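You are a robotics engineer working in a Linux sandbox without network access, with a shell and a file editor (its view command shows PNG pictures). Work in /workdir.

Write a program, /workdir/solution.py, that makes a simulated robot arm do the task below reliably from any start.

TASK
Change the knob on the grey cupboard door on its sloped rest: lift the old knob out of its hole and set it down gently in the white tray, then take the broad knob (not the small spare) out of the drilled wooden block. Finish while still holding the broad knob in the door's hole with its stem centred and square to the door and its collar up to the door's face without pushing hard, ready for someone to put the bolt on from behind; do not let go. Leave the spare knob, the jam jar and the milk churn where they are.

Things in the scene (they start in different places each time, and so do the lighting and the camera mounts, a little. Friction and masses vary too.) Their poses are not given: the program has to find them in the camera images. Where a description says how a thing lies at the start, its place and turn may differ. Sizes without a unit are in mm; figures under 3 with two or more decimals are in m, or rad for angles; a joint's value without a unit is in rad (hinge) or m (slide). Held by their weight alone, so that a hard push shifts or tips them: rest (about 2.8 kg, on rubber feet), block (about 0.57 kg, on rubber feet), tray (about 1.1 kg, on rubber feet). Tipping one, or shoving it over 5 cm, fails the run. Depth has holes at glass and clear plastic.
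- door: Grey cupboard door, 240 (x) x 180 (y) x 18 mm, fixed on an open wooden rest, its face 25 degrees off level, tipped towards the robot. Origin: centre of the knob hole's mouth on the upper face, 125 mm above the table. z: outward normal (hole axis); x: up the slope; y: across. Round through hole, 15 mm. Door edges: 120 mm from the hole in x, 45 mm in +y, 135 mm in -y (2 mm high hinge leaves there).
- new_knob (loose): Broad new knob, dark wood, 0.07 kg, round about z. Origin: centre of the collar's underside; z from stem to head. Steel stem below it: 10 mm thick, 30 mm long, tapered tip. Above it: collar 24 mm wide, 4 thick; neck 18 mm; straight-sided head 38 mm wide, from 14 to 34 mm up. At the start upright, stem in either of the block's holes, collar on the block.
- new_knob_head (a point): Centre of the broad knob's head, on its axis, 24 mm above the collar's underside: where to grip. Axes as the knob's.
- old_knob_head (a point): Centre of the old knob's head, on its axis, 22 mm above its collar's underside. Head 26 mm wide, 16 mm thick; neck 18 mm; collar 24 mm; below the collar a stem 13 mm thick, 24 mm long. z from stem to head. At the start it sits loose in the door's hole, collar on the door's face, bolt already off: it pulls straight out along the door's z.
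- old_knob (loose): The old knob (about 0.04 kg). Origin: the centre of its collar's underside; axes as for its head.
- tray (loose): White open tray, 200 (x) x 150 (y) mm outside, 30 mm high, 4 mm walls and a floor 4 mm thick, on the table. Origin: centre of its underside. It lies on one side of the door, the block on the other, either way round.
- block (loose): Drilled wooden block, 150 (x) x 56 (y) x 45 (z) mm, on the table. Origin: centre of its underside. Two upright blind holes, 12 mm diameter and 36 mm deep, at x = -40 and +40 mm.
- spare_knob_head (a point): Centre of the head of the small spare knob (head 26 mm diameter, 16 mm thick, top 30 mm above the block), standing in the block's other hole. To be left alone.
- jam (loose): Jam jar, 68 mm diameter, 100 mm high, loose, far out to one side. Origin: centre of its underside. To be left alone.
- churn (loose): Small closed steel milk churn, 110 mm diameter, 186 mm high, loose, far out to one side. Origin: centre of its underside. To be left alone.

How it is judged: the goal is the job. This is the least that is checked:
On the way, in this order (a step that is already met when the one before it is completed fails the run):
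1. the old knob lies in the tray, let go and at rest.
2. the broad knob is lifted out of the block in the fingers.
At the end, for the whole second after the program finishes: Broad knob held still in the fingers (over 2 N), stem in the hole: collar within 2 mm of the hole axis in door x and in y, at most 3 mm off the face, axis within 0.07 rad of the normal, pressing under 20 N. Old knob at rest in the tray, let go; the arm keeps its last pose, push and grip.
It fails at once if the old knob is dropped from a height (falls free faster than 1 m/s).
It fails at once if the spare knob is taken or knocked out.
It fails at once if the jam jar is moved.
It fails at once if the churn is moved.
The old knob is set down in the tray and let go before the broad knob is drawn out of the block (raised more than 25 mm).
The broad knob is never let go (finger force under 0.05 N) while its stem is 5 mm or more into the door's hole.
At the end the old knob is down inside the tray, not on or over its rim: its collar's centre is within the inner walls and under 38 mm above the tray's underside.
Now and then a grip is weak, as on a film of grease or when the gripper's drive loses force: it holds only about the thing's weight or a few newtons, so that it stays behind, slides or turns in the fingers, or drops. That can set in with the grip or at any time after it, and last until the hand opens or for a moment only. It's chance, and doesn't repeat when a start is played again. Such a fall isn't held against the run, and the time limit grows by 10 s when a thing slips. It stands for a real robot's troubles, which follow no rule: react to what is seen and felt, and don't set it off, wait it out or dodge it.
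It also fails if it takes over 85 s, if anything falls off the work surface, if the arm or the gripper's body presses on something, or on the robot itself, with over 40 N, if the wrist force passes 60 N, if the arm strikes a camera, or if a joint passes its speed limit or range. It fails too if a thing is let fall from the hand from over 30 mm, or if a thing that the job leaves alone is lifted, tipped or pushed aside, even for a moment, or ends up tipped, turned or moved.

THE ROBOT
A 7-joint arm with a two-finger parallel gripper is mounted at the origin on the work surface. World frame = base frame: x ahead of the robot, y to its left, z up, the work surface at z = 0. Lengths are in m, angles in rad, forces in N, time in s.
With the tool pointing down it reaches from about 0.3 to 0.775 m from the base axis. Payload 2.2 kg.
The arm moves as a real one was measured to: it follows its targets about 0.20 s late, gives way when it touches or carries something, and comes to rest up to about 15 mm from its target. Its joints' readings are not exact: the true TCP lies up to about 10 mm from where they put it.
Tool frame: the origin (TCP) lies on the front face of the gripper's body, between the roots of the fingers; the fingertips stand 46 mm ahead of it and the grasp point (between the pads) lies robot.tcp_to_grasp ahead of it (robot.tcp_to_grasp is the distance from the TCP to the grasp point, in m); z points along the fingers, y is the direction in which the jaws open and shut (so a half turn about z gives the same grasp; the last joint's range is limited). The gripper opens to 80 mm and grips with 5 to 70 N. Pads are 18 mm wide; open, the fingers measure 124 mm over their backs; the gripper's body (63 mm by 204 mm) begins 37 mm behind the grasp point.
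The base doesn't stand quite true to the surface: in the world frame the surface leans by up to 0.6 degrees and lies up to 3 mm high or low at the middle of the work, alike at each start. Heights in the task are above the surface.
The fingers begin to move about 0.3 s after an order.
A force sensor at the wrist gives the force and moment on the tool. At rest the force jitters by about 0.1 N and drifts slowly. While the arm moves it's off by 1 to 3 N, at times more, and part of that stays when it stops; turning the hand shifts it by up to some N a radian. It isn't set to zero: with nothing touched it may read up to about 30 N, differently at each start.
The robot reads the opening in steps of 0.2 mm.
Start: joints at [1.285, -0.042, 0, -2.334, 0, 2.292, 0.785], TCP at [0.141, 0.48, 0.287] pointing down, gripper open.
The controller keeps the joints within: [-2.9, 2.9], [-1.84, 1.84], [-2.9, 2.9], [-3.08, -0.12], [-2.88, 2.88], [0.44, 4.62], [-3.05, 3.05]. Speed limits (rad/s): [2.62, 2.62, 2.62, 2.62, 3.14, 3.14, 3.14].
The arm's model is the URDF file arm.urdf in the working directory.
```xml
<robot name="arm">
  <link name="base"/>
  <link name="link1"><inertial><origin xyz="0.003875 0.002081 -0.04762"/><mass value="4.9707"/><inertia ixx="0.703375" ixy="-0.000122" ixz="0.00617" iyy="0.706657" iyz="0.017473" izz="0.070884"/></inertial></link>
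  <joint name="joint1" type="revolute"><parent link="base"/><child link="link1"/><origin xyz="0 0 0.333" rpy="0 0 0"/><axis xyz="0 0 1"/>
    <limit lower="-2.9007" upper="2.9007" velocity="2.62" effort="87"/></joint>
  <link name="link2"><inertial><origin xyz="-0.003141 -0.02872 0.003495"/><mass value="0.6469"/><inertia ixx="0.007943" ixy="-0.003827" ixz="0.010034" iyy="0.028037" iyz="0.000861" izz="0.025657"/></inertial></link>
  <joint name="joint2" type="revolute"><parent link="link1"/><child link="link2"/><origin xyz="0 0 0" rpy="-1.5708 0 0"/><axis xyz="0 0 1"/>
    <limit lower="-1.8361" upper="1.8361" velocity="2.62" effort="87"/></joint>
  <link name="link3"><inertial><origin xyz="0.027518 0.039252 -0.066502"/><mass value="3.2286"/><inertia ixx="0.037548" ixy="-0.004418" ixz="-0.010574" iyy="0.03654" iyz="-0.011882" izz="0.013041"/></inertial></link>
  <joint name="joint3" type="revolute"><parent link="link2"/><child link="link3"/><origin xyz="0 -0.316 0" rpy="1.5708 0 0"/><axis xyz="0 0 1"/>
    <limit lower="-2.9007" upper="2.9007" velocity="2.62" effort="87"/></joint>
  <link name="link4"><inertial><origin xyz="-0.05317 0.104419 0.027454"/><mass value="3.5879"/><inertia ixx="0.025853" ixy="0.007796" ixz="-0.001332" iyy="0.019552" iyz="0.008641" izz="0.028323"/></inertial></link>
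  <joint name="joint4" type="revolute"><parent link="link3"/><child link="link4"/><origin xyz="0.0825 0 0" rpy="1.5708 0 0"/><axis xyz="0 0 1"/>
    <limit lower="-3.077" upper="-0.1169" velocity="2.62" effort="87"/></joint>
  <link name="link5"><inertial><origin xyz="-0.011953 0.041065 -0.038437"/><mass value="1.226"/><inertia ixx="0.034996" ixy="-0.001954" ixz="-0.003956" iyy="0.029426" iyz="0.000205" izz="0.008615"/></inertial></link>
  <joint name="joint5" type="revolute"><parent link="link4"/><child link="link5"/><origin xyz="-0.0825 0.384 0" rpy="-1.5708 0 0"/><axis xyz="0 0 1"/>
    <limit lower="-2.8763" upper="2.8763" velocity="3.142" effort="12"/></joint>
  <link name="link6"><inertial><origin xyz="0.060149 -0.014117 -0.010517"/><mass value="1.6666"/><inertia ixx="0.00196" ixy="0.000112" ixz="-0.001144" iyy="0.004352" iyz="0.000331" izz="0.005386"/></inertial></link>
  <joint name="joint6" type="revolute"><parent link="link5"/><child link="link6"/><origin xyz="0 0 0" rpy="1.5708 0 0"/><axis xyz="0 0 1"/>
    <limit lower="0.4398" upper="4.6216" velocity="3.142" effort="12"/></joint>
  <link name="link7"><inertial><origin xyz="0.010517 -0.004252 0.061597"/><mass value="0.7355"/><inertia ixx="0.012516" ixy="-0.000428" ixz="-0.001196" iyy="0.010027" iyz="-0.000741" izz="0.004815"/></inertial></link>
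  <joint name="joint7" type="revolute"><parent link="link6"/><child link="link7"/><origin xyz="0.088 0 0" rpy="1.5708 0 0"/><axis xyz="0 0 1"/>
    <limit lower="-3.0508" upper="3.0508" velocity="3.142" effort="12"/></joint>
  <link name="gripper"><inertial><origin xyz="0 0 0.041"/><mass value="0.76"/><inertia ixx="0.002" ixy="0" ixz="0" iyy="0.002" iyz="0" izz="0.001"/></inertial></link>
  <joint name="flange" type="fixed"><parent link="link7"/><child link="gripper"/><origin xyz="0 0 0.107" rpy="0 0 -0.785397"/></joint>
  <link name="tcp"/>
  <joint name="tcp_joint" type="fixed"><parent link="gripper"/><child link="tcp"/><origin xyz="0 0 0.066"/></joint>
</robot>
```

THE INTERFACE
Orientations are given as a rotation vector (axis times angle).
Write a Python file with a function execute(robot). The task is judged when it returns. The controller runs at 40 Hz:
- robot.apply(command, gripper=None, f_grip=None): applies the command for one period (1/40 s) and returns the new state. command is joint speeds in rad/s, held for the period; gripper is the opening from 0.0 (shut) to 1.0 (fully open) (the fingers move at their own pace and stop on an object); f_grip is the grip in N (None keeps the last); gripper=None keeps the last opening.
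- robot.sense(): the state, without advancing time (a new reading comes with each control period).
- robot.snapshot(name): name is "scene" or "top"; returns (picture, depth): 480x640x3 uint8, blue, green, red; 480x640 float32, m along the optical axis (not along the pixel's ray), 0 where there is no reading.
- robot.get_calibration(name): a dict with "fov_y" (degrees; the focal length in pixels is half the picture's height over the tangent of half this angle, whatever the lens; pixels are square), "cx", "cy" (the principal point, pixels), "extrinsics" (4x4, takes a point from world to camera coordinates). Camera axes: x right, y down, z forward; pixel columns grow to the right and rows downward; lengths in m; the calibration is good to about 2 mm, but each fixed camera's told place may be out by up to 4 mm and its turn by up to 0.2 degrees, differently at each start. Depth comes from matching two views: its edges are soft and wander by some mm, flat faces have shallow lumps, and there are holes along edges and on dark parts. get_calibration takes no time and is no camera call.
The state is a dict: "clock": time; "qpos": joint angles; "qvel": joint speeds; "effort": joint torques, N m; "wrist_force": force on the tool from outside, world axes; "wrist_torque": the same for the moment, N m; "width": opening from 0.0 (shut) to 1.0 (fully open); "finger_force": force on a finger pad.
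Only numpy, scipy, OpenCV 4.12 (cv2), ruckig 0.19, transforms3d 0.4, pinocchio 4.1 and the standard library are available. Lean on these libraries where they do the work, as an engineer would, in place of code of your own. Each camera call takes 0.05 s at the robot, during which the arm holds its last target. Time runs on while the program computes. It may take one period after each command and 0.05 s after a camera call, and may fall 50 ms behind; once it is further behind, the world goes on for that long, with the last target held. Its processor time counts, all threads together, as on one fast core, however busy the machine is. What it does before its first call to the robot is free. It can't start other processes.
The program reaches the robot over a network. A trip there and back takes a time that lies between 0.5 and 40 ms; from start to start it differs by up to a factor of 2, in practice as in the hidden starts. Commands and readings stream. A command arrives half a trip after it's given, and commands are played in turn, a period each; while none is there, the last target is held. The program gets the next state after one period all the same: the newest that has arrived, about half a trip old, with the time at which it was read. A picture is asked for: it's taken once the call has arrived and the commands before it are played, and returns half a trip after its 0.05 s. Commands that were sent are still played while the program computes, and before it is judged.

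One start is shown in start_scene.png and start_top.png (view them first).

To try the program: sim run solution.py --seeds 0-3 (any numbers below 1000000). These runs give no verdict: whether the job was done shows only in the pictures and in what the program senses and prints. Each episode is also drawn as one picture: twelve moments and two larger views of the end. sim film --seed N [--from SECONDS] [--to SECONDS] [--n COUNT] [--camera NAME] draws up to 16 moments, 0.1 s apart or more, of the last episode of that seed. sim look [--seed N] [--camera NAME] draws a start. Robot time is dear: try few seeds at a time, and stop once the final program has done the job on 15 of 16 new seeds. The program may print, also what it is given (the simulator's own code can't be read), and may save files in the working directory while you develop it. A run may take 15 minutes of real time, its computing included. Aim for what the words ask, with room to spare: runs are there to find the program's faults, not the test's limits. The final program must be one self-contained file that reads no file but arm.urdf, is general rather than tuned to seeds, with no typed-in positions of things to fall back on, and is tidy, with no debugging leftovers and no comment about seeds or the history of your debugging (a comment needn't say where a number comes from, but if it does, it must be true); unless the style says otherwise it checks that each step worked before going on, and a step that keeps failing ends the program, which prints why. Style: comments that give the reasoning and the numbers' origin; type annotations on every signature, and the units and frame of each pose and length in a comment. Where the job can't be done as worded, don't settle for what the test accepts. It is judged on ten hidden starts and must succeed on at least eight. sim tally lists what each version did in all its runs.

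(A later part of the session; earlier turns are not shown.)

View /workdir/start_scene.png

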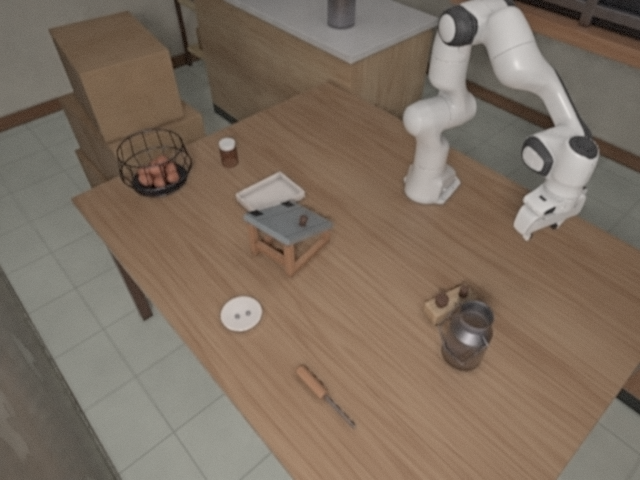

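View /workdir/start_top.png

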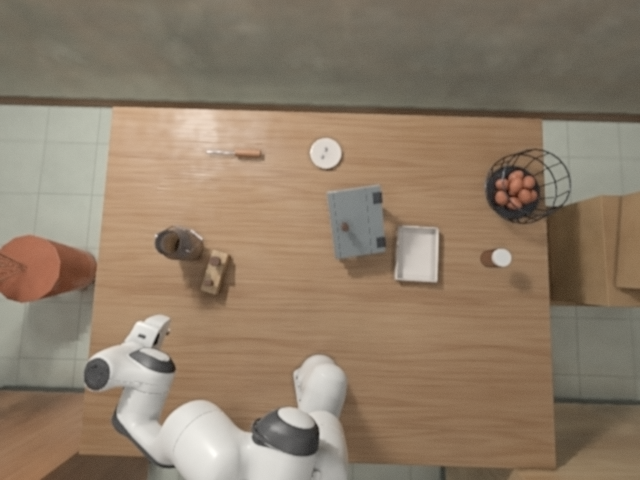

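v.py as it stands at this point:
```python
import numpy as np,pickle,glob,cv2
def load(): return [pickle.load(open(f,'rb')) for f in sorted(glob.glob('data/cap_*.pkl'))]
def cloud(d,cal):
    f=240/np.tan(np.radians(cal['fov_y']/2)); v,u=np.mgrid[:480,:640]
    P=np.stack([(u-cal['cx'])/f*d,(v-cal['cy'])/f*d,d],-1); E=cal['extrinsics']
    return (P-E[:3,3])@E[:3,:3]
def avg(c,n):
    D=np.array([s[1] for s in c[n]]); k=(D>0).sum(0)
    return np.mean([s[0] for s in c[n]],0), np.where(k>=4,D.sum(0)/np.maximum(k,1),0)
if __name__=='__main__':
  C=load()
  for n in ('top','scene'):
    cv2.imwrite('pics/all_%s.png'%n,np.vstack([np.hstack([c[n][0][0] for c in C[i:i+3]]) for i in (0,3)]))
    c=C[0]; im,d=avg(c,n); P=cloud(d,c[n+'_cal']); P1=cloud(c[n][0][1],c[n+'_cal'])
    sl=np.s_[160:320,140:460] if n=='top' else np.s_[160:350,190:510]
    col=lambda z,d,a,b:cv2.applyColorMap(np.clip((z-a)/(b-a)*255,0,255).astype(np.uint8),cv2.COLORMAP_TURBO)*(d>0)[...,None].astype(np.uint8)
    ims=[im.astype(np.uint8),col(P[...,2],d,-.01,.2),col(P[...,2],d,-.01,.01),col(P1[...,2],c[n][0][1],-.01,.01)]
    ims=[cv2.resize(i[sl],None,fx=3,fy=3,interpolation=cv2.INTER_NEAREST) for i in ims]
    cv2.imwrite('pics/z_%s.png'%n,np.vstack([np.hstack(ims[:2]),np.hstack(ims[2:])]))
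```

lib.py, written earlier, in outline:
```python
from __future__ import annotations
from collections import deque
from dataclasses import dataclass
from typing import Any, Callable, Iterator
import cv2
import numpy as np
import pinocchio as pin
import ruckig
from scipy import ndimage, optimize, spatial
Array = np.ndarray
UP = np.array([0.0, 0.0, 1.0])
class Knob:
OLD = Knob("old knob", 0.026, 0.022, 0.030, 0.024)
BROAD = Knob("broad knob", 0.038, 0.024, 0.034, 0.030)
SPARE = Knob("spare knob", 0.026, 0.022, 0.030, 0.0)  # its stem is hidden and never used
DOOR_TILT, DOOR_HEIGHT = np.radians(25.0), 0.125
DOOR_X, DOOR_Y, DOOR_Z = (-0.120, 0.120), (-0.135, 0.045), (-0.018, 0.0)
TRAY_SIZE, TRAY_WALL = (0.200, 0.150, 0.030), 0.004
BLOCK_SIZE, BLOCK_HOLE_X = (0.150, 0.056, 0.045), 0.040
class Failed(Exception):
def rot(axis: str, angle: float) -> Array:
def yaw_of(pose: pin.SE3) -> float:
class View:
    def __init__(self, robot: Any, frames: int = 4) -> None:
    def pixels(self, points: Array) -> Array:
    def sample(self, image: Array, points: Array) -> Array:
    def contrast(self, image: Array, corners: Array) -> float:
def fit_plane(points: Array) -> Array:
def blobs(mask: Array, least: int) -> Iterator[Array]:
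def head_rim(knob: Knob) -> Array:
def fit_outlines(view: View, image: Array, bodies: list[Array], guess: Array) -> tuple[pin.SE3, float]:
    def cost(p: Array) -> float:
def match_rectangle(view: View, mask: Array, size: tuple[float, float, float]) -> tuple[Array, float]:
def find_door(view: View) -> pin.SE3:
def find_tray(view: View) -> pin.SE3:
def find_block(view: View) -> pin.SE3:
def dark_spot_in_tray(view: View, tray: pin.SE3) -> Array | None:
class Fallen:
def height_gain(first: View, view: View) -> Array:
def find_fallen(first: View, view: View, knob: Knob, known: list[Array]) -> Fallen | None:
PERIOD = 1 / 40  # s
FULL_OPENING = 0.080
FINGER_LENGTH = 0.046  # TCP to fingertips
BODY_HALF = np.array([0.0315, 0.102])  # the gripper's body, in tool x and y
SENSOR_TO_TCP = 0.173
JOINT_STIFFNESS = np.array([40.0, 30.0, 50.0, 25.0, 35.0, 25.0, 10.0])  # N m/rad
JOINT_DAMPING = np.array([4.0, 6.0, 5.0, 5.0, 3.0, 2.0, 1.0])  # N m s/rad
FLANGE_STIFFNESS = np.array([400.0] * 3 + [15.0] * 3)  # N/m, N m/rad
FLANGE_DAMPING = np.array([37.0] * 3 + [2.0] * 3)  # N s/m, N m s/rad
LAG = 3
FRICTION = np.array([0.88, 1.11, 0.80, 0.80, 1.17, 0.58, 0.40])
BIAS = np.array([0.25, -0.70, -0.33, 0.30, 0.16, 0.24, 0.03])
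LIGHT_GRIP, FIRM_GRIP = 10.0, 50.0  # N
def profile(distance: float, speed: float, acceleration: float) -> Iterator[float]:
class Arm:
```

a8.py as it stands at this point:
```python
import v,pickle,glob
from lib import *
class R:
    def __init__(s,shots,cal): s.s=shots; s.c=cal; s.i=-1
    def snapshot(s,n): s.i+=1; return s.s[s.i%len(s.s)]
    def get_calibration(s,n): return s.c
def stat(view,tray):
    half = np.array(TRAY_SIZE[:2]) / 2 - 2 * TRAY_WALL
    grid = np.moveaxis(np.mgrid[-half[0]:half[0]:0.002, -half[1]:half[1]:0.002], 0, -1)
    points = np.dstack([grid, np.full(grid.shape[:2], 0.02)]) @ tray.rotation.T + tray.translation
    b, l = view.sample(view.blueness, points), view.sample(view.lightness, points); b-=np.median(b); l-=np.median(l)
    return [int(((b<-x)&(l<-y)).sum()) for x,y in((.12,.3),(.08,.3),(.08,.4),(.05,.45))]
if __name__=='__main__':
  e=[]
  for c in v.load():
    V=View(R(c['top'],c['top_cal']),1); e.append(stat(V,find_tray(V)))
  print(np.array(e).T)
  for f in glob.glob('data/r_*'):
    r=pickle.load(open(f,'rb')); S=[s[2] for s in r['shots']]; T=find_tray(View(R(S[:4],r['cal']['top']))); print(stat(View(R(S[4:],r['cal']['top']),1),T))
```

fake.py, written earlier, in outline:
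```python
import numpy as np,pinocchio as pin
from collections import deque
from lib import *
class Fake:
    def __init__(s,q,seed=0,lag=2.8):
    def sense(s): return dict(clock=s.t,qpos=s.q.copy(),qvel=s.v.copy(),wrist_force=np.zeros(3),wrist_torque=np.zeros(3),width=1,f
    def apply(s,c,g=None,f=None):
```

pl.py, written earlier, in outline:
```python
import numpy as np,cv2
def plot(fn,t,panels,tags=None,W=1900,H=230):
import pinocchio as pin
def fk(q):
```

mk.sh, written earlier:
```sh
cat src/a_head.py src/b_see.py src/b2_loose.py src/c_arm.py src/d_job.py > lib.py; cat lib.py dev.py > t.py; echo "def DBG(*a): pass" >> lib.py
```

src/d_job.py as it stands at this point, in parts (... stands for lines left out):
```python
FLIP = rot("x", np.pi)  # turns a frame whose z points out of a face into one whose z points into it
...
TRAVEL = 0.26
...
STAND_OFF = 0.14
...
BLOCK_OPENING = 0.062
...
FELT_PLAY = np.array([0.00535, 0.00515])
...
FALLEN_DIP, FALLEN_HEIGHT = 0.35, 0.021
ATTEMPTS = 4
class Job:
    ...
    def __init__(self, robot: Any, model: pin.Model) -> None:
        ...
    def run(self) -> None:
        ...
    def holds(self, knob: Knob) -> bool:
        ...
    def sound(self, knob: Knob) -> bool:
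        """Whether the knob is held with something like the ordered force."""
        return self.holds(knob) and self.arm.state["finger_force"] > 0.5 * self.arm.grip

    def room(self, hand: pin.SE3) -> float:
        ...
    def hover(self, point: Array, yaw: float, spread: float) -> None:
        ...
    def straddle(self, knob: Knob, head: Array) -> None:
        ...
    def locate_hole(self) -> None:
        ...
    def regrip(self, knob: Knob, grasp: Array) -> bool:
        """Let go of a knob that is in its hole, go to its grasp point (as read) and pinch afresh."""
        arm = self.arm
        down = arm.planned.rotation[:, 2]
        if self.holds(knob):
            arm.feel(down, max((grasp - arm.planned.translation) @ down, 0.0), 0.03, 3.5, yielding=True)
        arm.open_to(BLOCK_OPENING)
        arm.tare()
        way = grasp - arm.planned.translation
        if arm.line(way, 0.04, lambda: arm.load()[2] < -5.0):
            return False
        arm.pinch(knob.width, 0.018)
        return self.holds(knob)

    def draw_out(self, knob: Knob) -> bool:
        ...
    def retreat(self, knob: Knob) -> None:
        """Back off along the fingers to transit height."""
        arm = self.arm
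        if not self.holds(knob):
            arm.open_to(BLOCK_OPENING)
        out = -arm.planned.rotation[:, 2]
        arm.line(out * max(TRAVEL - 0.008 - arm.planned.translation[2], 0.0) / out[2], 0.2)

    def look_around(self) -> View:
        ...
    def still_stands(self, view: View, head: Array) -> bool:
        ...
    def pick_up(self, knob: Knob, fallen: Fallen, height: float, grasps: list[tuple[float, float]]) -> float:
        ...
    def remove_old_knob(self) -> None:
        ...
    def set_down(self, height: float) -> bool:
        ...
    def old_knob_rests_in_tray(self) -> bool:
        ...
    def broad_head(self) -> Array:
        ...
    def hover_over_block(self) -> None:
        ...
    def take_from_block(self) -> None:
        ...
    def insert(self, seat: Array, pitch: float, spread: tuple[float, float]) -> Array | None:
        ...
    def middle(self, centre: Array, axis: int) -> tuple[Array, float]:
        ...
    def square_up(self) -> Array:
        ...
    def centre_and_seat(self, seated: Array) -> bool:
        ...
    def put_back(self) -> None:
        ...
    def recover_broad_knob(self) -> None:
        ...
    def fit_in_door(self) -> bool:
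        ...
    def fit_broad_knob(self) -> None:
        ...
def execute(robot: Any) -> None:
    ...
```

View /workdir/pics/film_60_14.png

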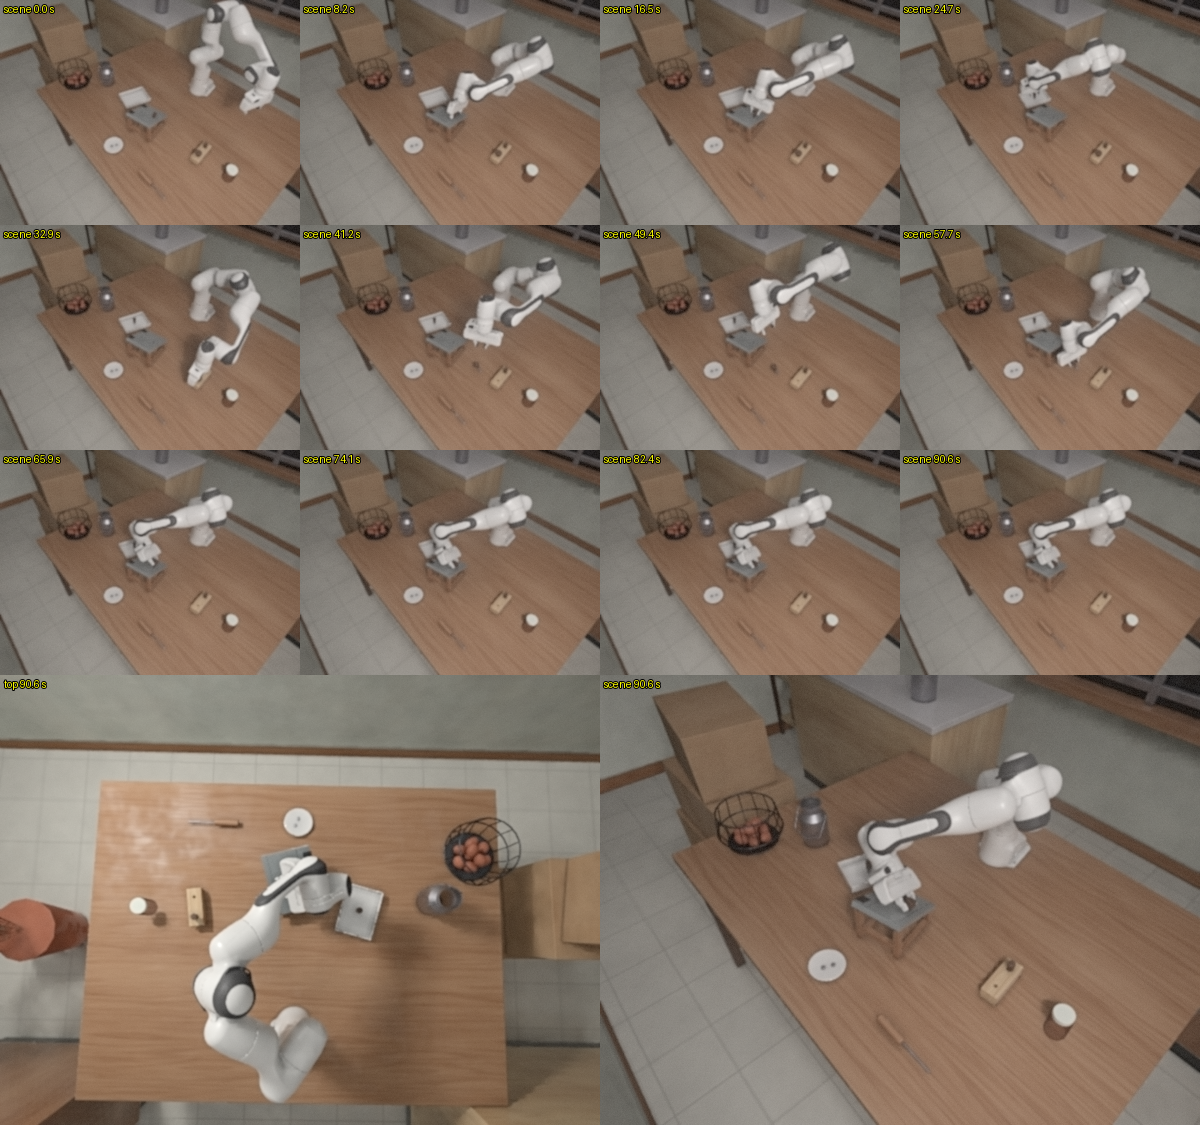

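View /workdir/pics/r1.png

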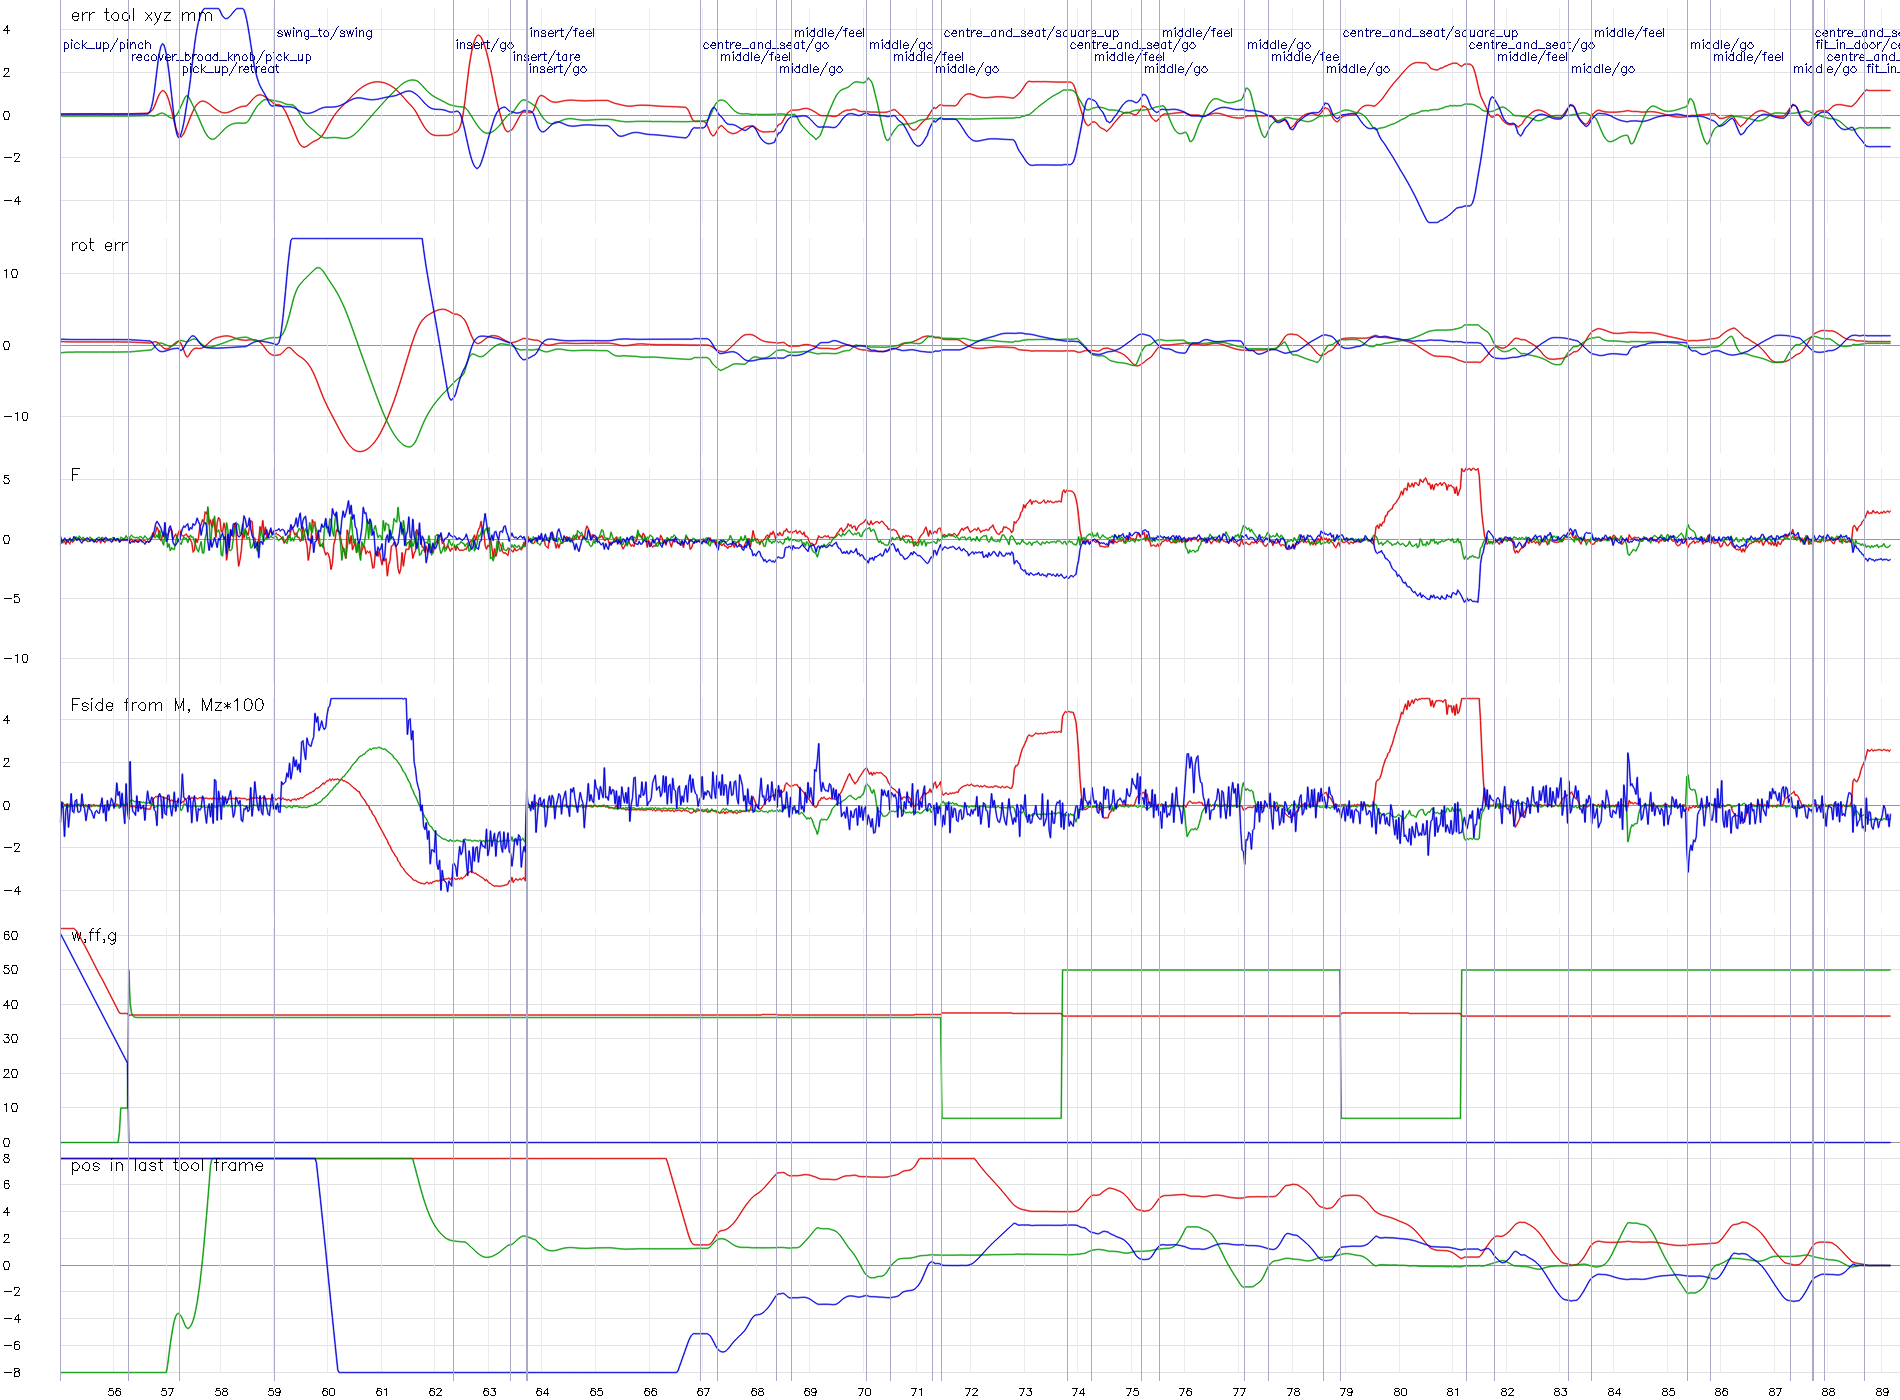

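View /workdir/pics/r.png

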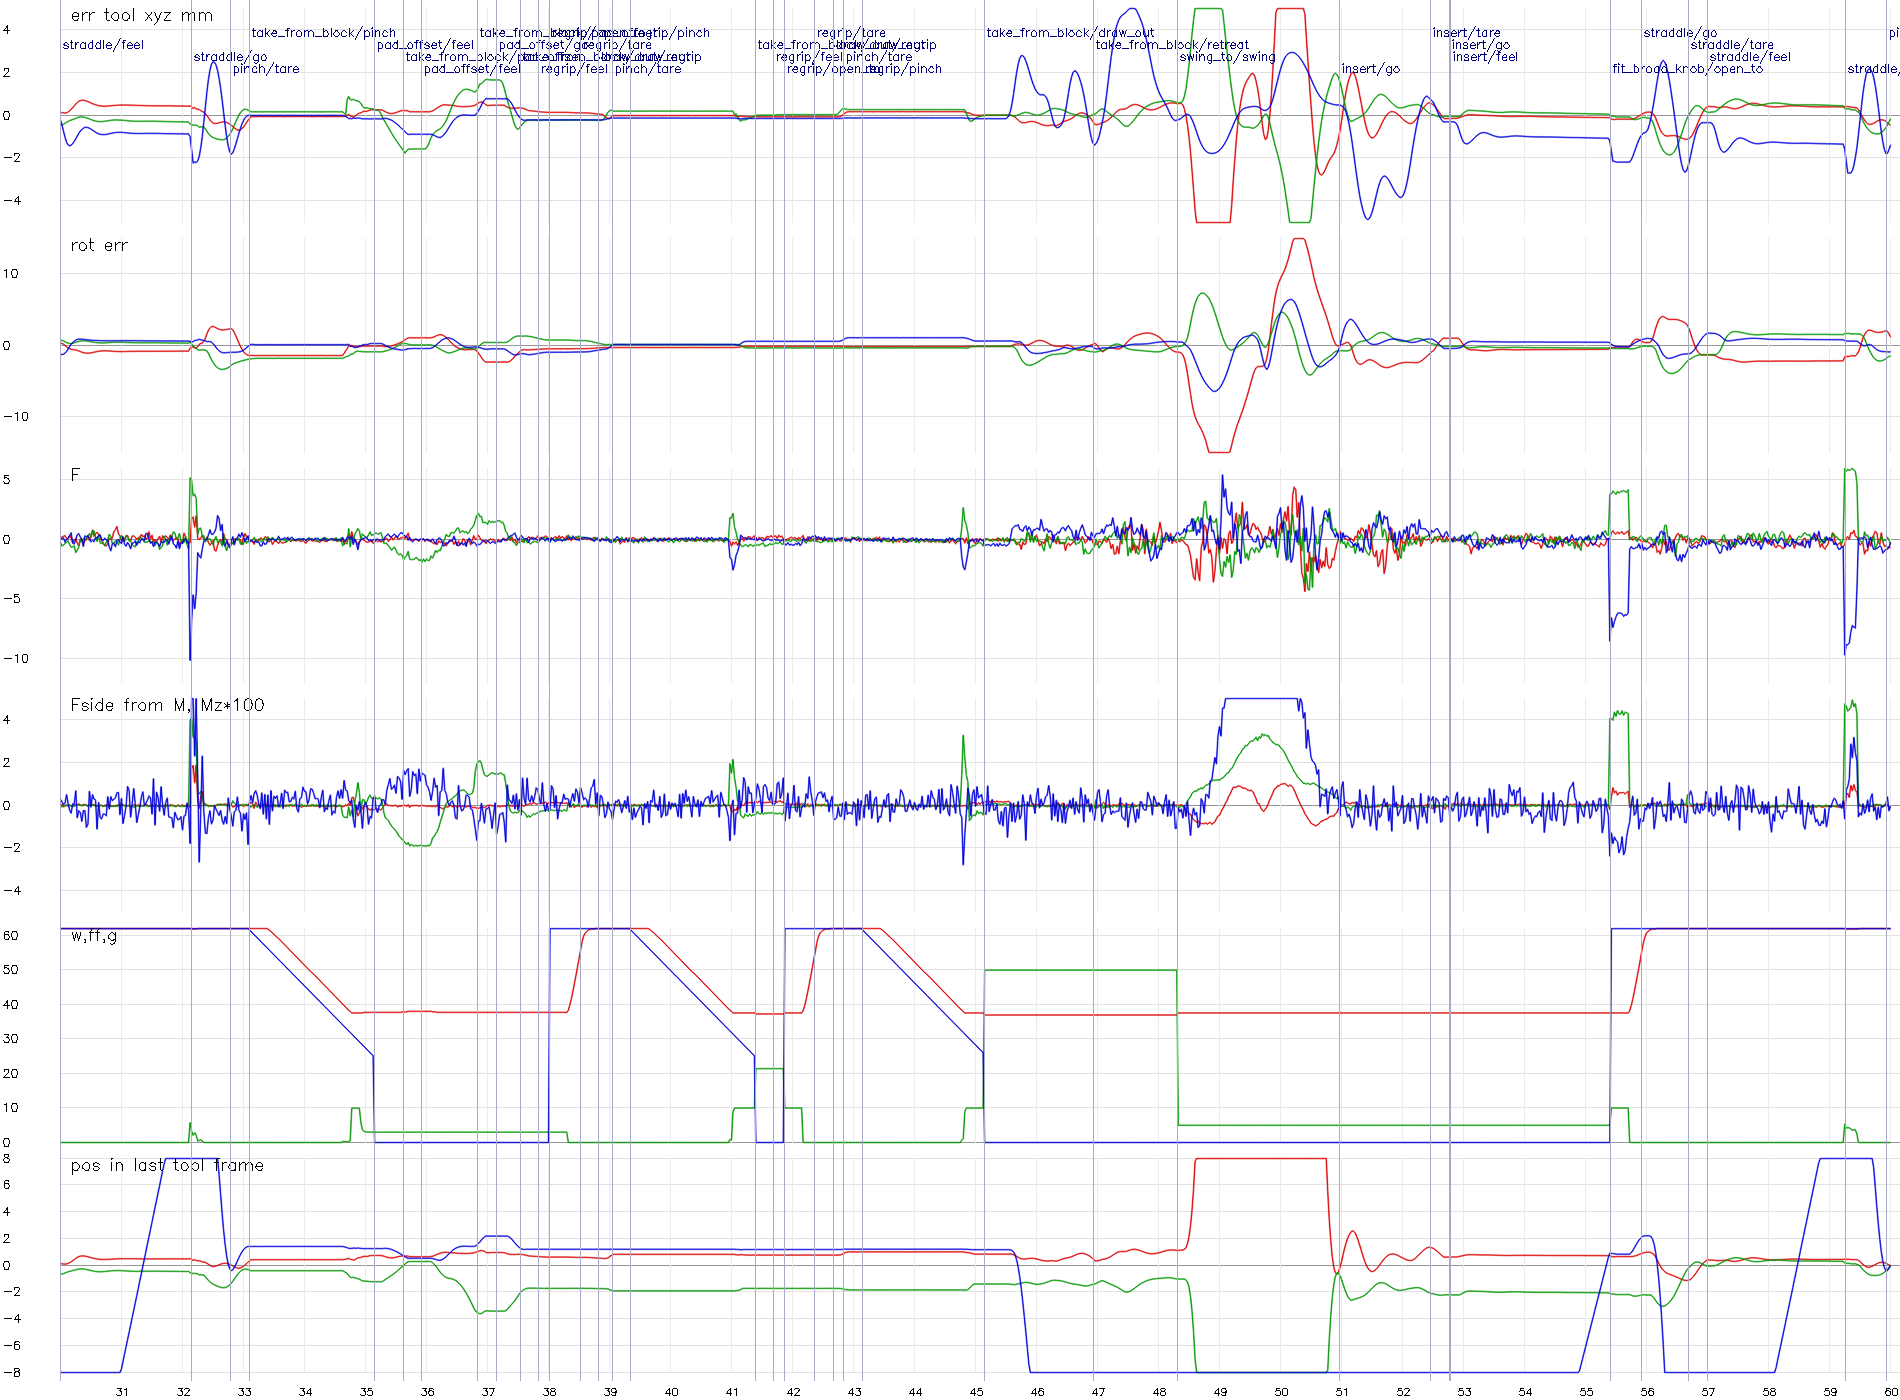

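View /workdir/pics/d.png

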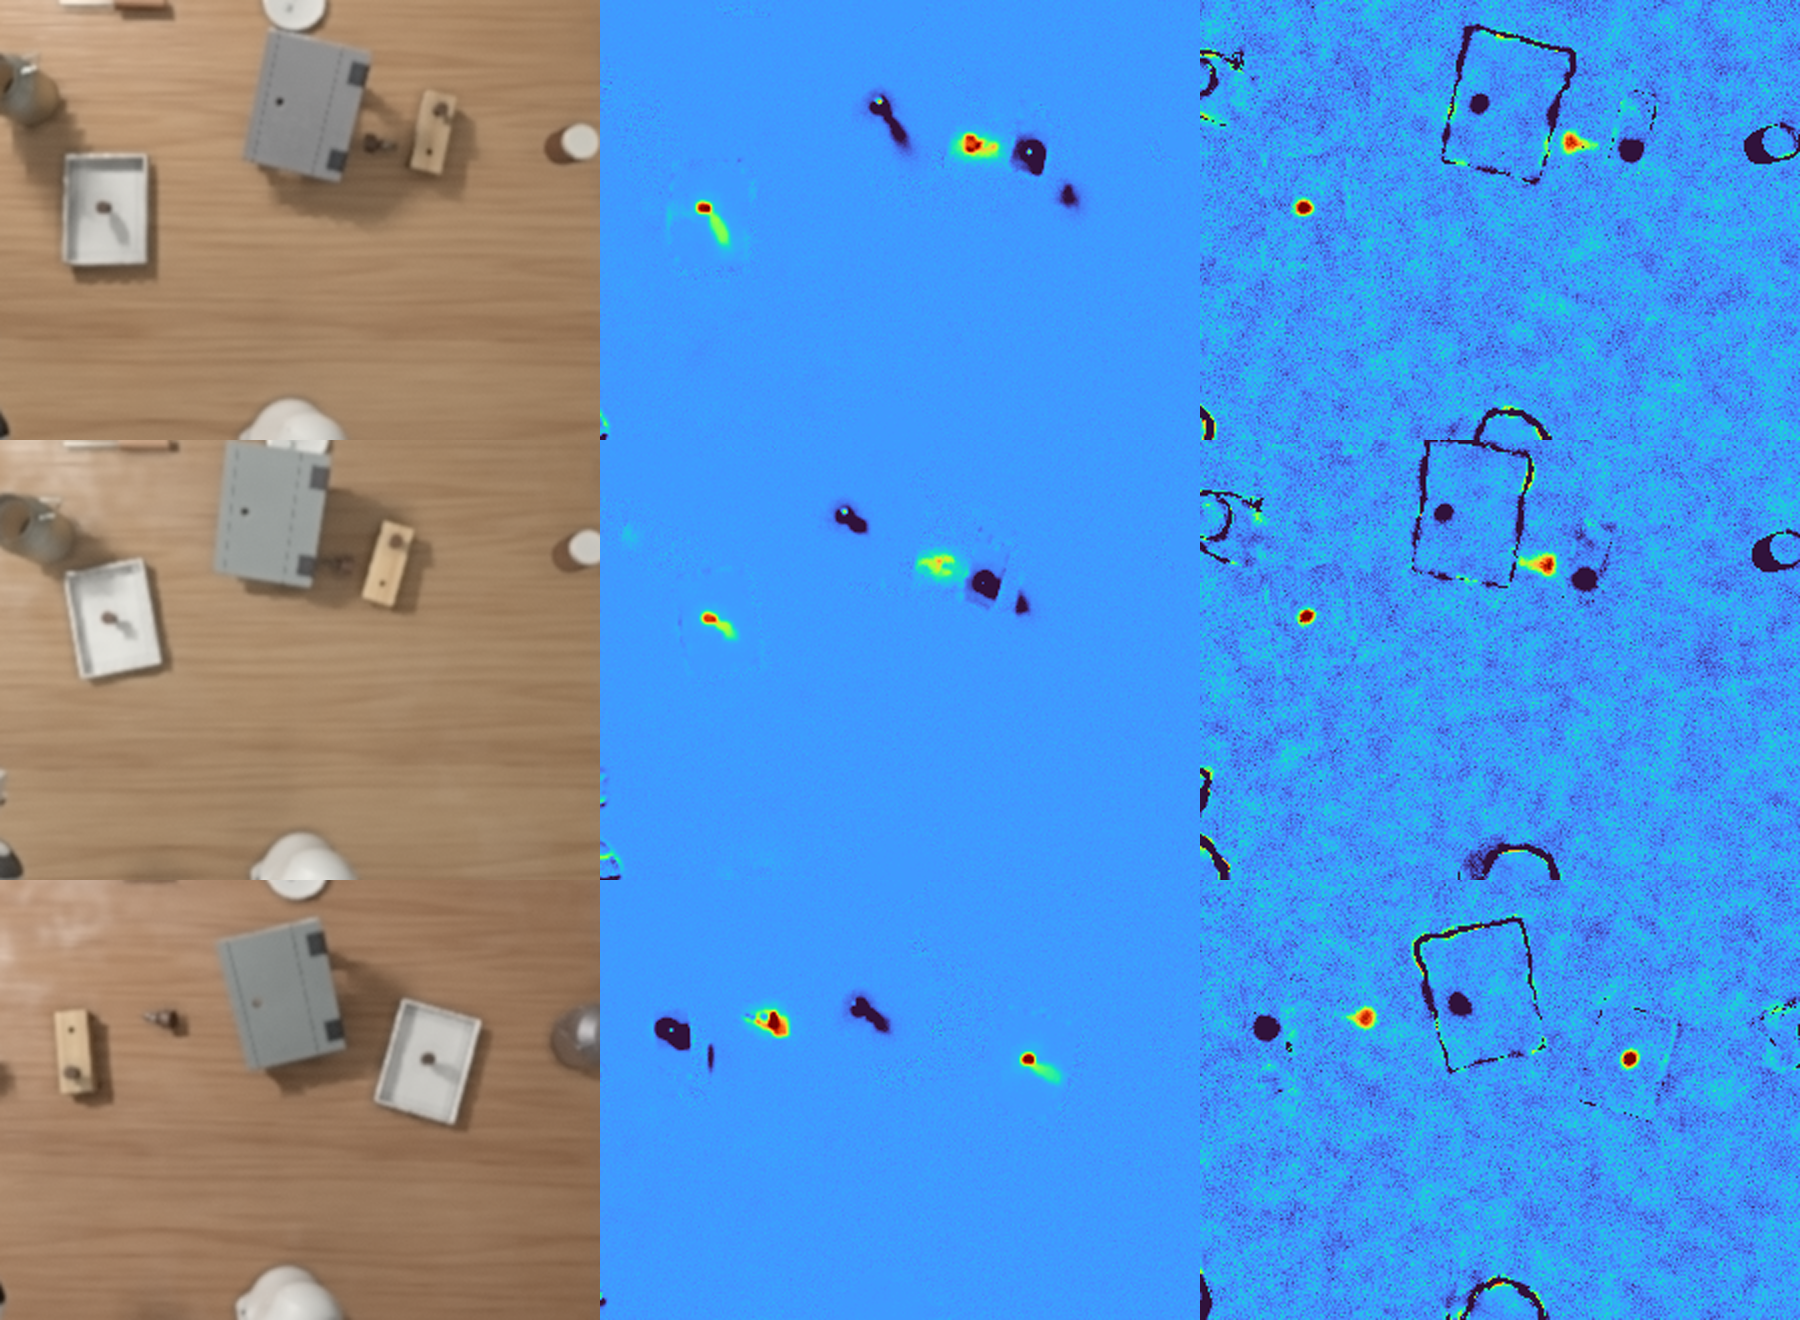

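```bash
cd /workdir; python - <<'E'
s=open('src/d_job.py').read()
s=s.replace('''"""Whether the knob is held with something like the ordered force."""''','''"""Whether the knob is held with the ordered force. A good grip reads within 2 % of it."""''').replace("> 0.5 * self.arm.grip","> 0.9 * self.arm.grip")
s=s.replace('''        arm.open_to(BLOCK_OPENING)
        arm.tare()
        way''','''        arm.open_to(knob.width + 0.018)
        arm.tare()
        way''')
open('src/d_job.py','w').write(s)
E
sh mk.sh; cat > a13.py <<'E'
import v,pickle,glob,lib
from lib import *
from a8 import R
from fake import Fake
from pl import m
np.set_printoptions(precision=3,suppress=True,linewidth=170)
for f in glob.glob('data/r_*'):
    L=pickle.load(open(f,'rb'))['log']; x=[l['finger_force'] for i,l in enumerate(L) if l['f']==50 and L[i-4]['f']==50 and l['width']>.28 and l['g']==0]; print(round(min(x,default=0),1),end=' ')
print()
for c in v.load():
    r=Fake(np.array([1.285,-0.042,0,-2.334,0,2.292,0.785])); s=R(c['top'],c['top_cal']); r.snapshot=s.snapshot; r.get_calibration=s.get_calibration
    J=Job(r,m); a=J.arm; a.step=lambda q:a.plan.append(q); o=[]; lib.DBG=lambda *x:o.append((x[1][0],x[1].max())) if x[0]=='room' else 0
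    for p,y in((J.tray.translation+.05*UP,yaw_of(J.tray)),(J.broad_head,yaw_of(J.block))):
        J.hover(p,y,.7); a.go(p-.015*UP,.2); o.append(spatial.distance.cdist(a.forearm(a.plan[-1]),J.obstacles).min()); a.go(np.r_[p[:2],.26],.2)
    print(np.hstack(o),end=' | ')
E
python a13.py
```

```text
49.9 4.7 49.8 49.9 50.0 0.0 0.0 0.0 49.9 49.9 50.0 3.0 49.8 0.1 
[0.03  0.03  0.236 0.03  0.03  0.182] | [0.03  0.03  0.176 0.03  0.03  0.184] | [0.03  0.03  0.233 0.03  0.03  0.175] | [0.03  0.03  0.229 0.03  0.03  0.182] | [0.03  0.03  0.217 0.03  0.03  0.179] | [0.03  0.03  0.164 0.03  0.03  0.183] | [0.03  0.03  0.152 0.03  0.03  0.182] | [0.03  0.03  0.171 0.03  0.03  0.186] | [0.03  0.03  0.198 0.03  0.03  0.184] | [0.03  0.03  0.229 0.03  0.03  0.184] | [0.03  0.03  0.134 0.03  0.03  0.166] | [0.03  0.03  0.193 0.03  0.03  0.185] | [0.03  0.03  0.225 0.03  0.03  0.175] | [0.03  0.03  0.183 0.03  0.03  0.184] | [0.03  0.03  0.205 0.03  0.03  0.183] | [0.03  0.03  0.224 0.03  0.03  0.185] | [0.03  0.03  0.197 0.03  0.03  0.183] | [0.03  0.03  0.218 0.03  0.03  0.187] | [0.03  0.03  0.196 0.03  0.03  0.157] | [0.03  0.03  0.135 0.03  0.03  0.183] | [0.03  0.03  0.201 0.03  0.03  0.184] | [0.03  0.03  0.198 0.023 0.03  0.173] | [0.03  0.03  0.229 0.03  0.03  0.164] | [0.03  0.03  0.161 0.03  0.03  0.182] | [0.03  0.03  0.154 0.03  0.03  0.184] | [0.03  0.03  0.214 0.03  0.03  0.184] | [0.03  0.03  0.159 0.03  0.03  0.183] | [0.03  0.03  0.172 0.03  0.03  0.183] | [0.03  0.03  0.14  0.03  0.03  0.182] | [0.03  0.03  0.19  0.03  0.03  0.184] |
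```

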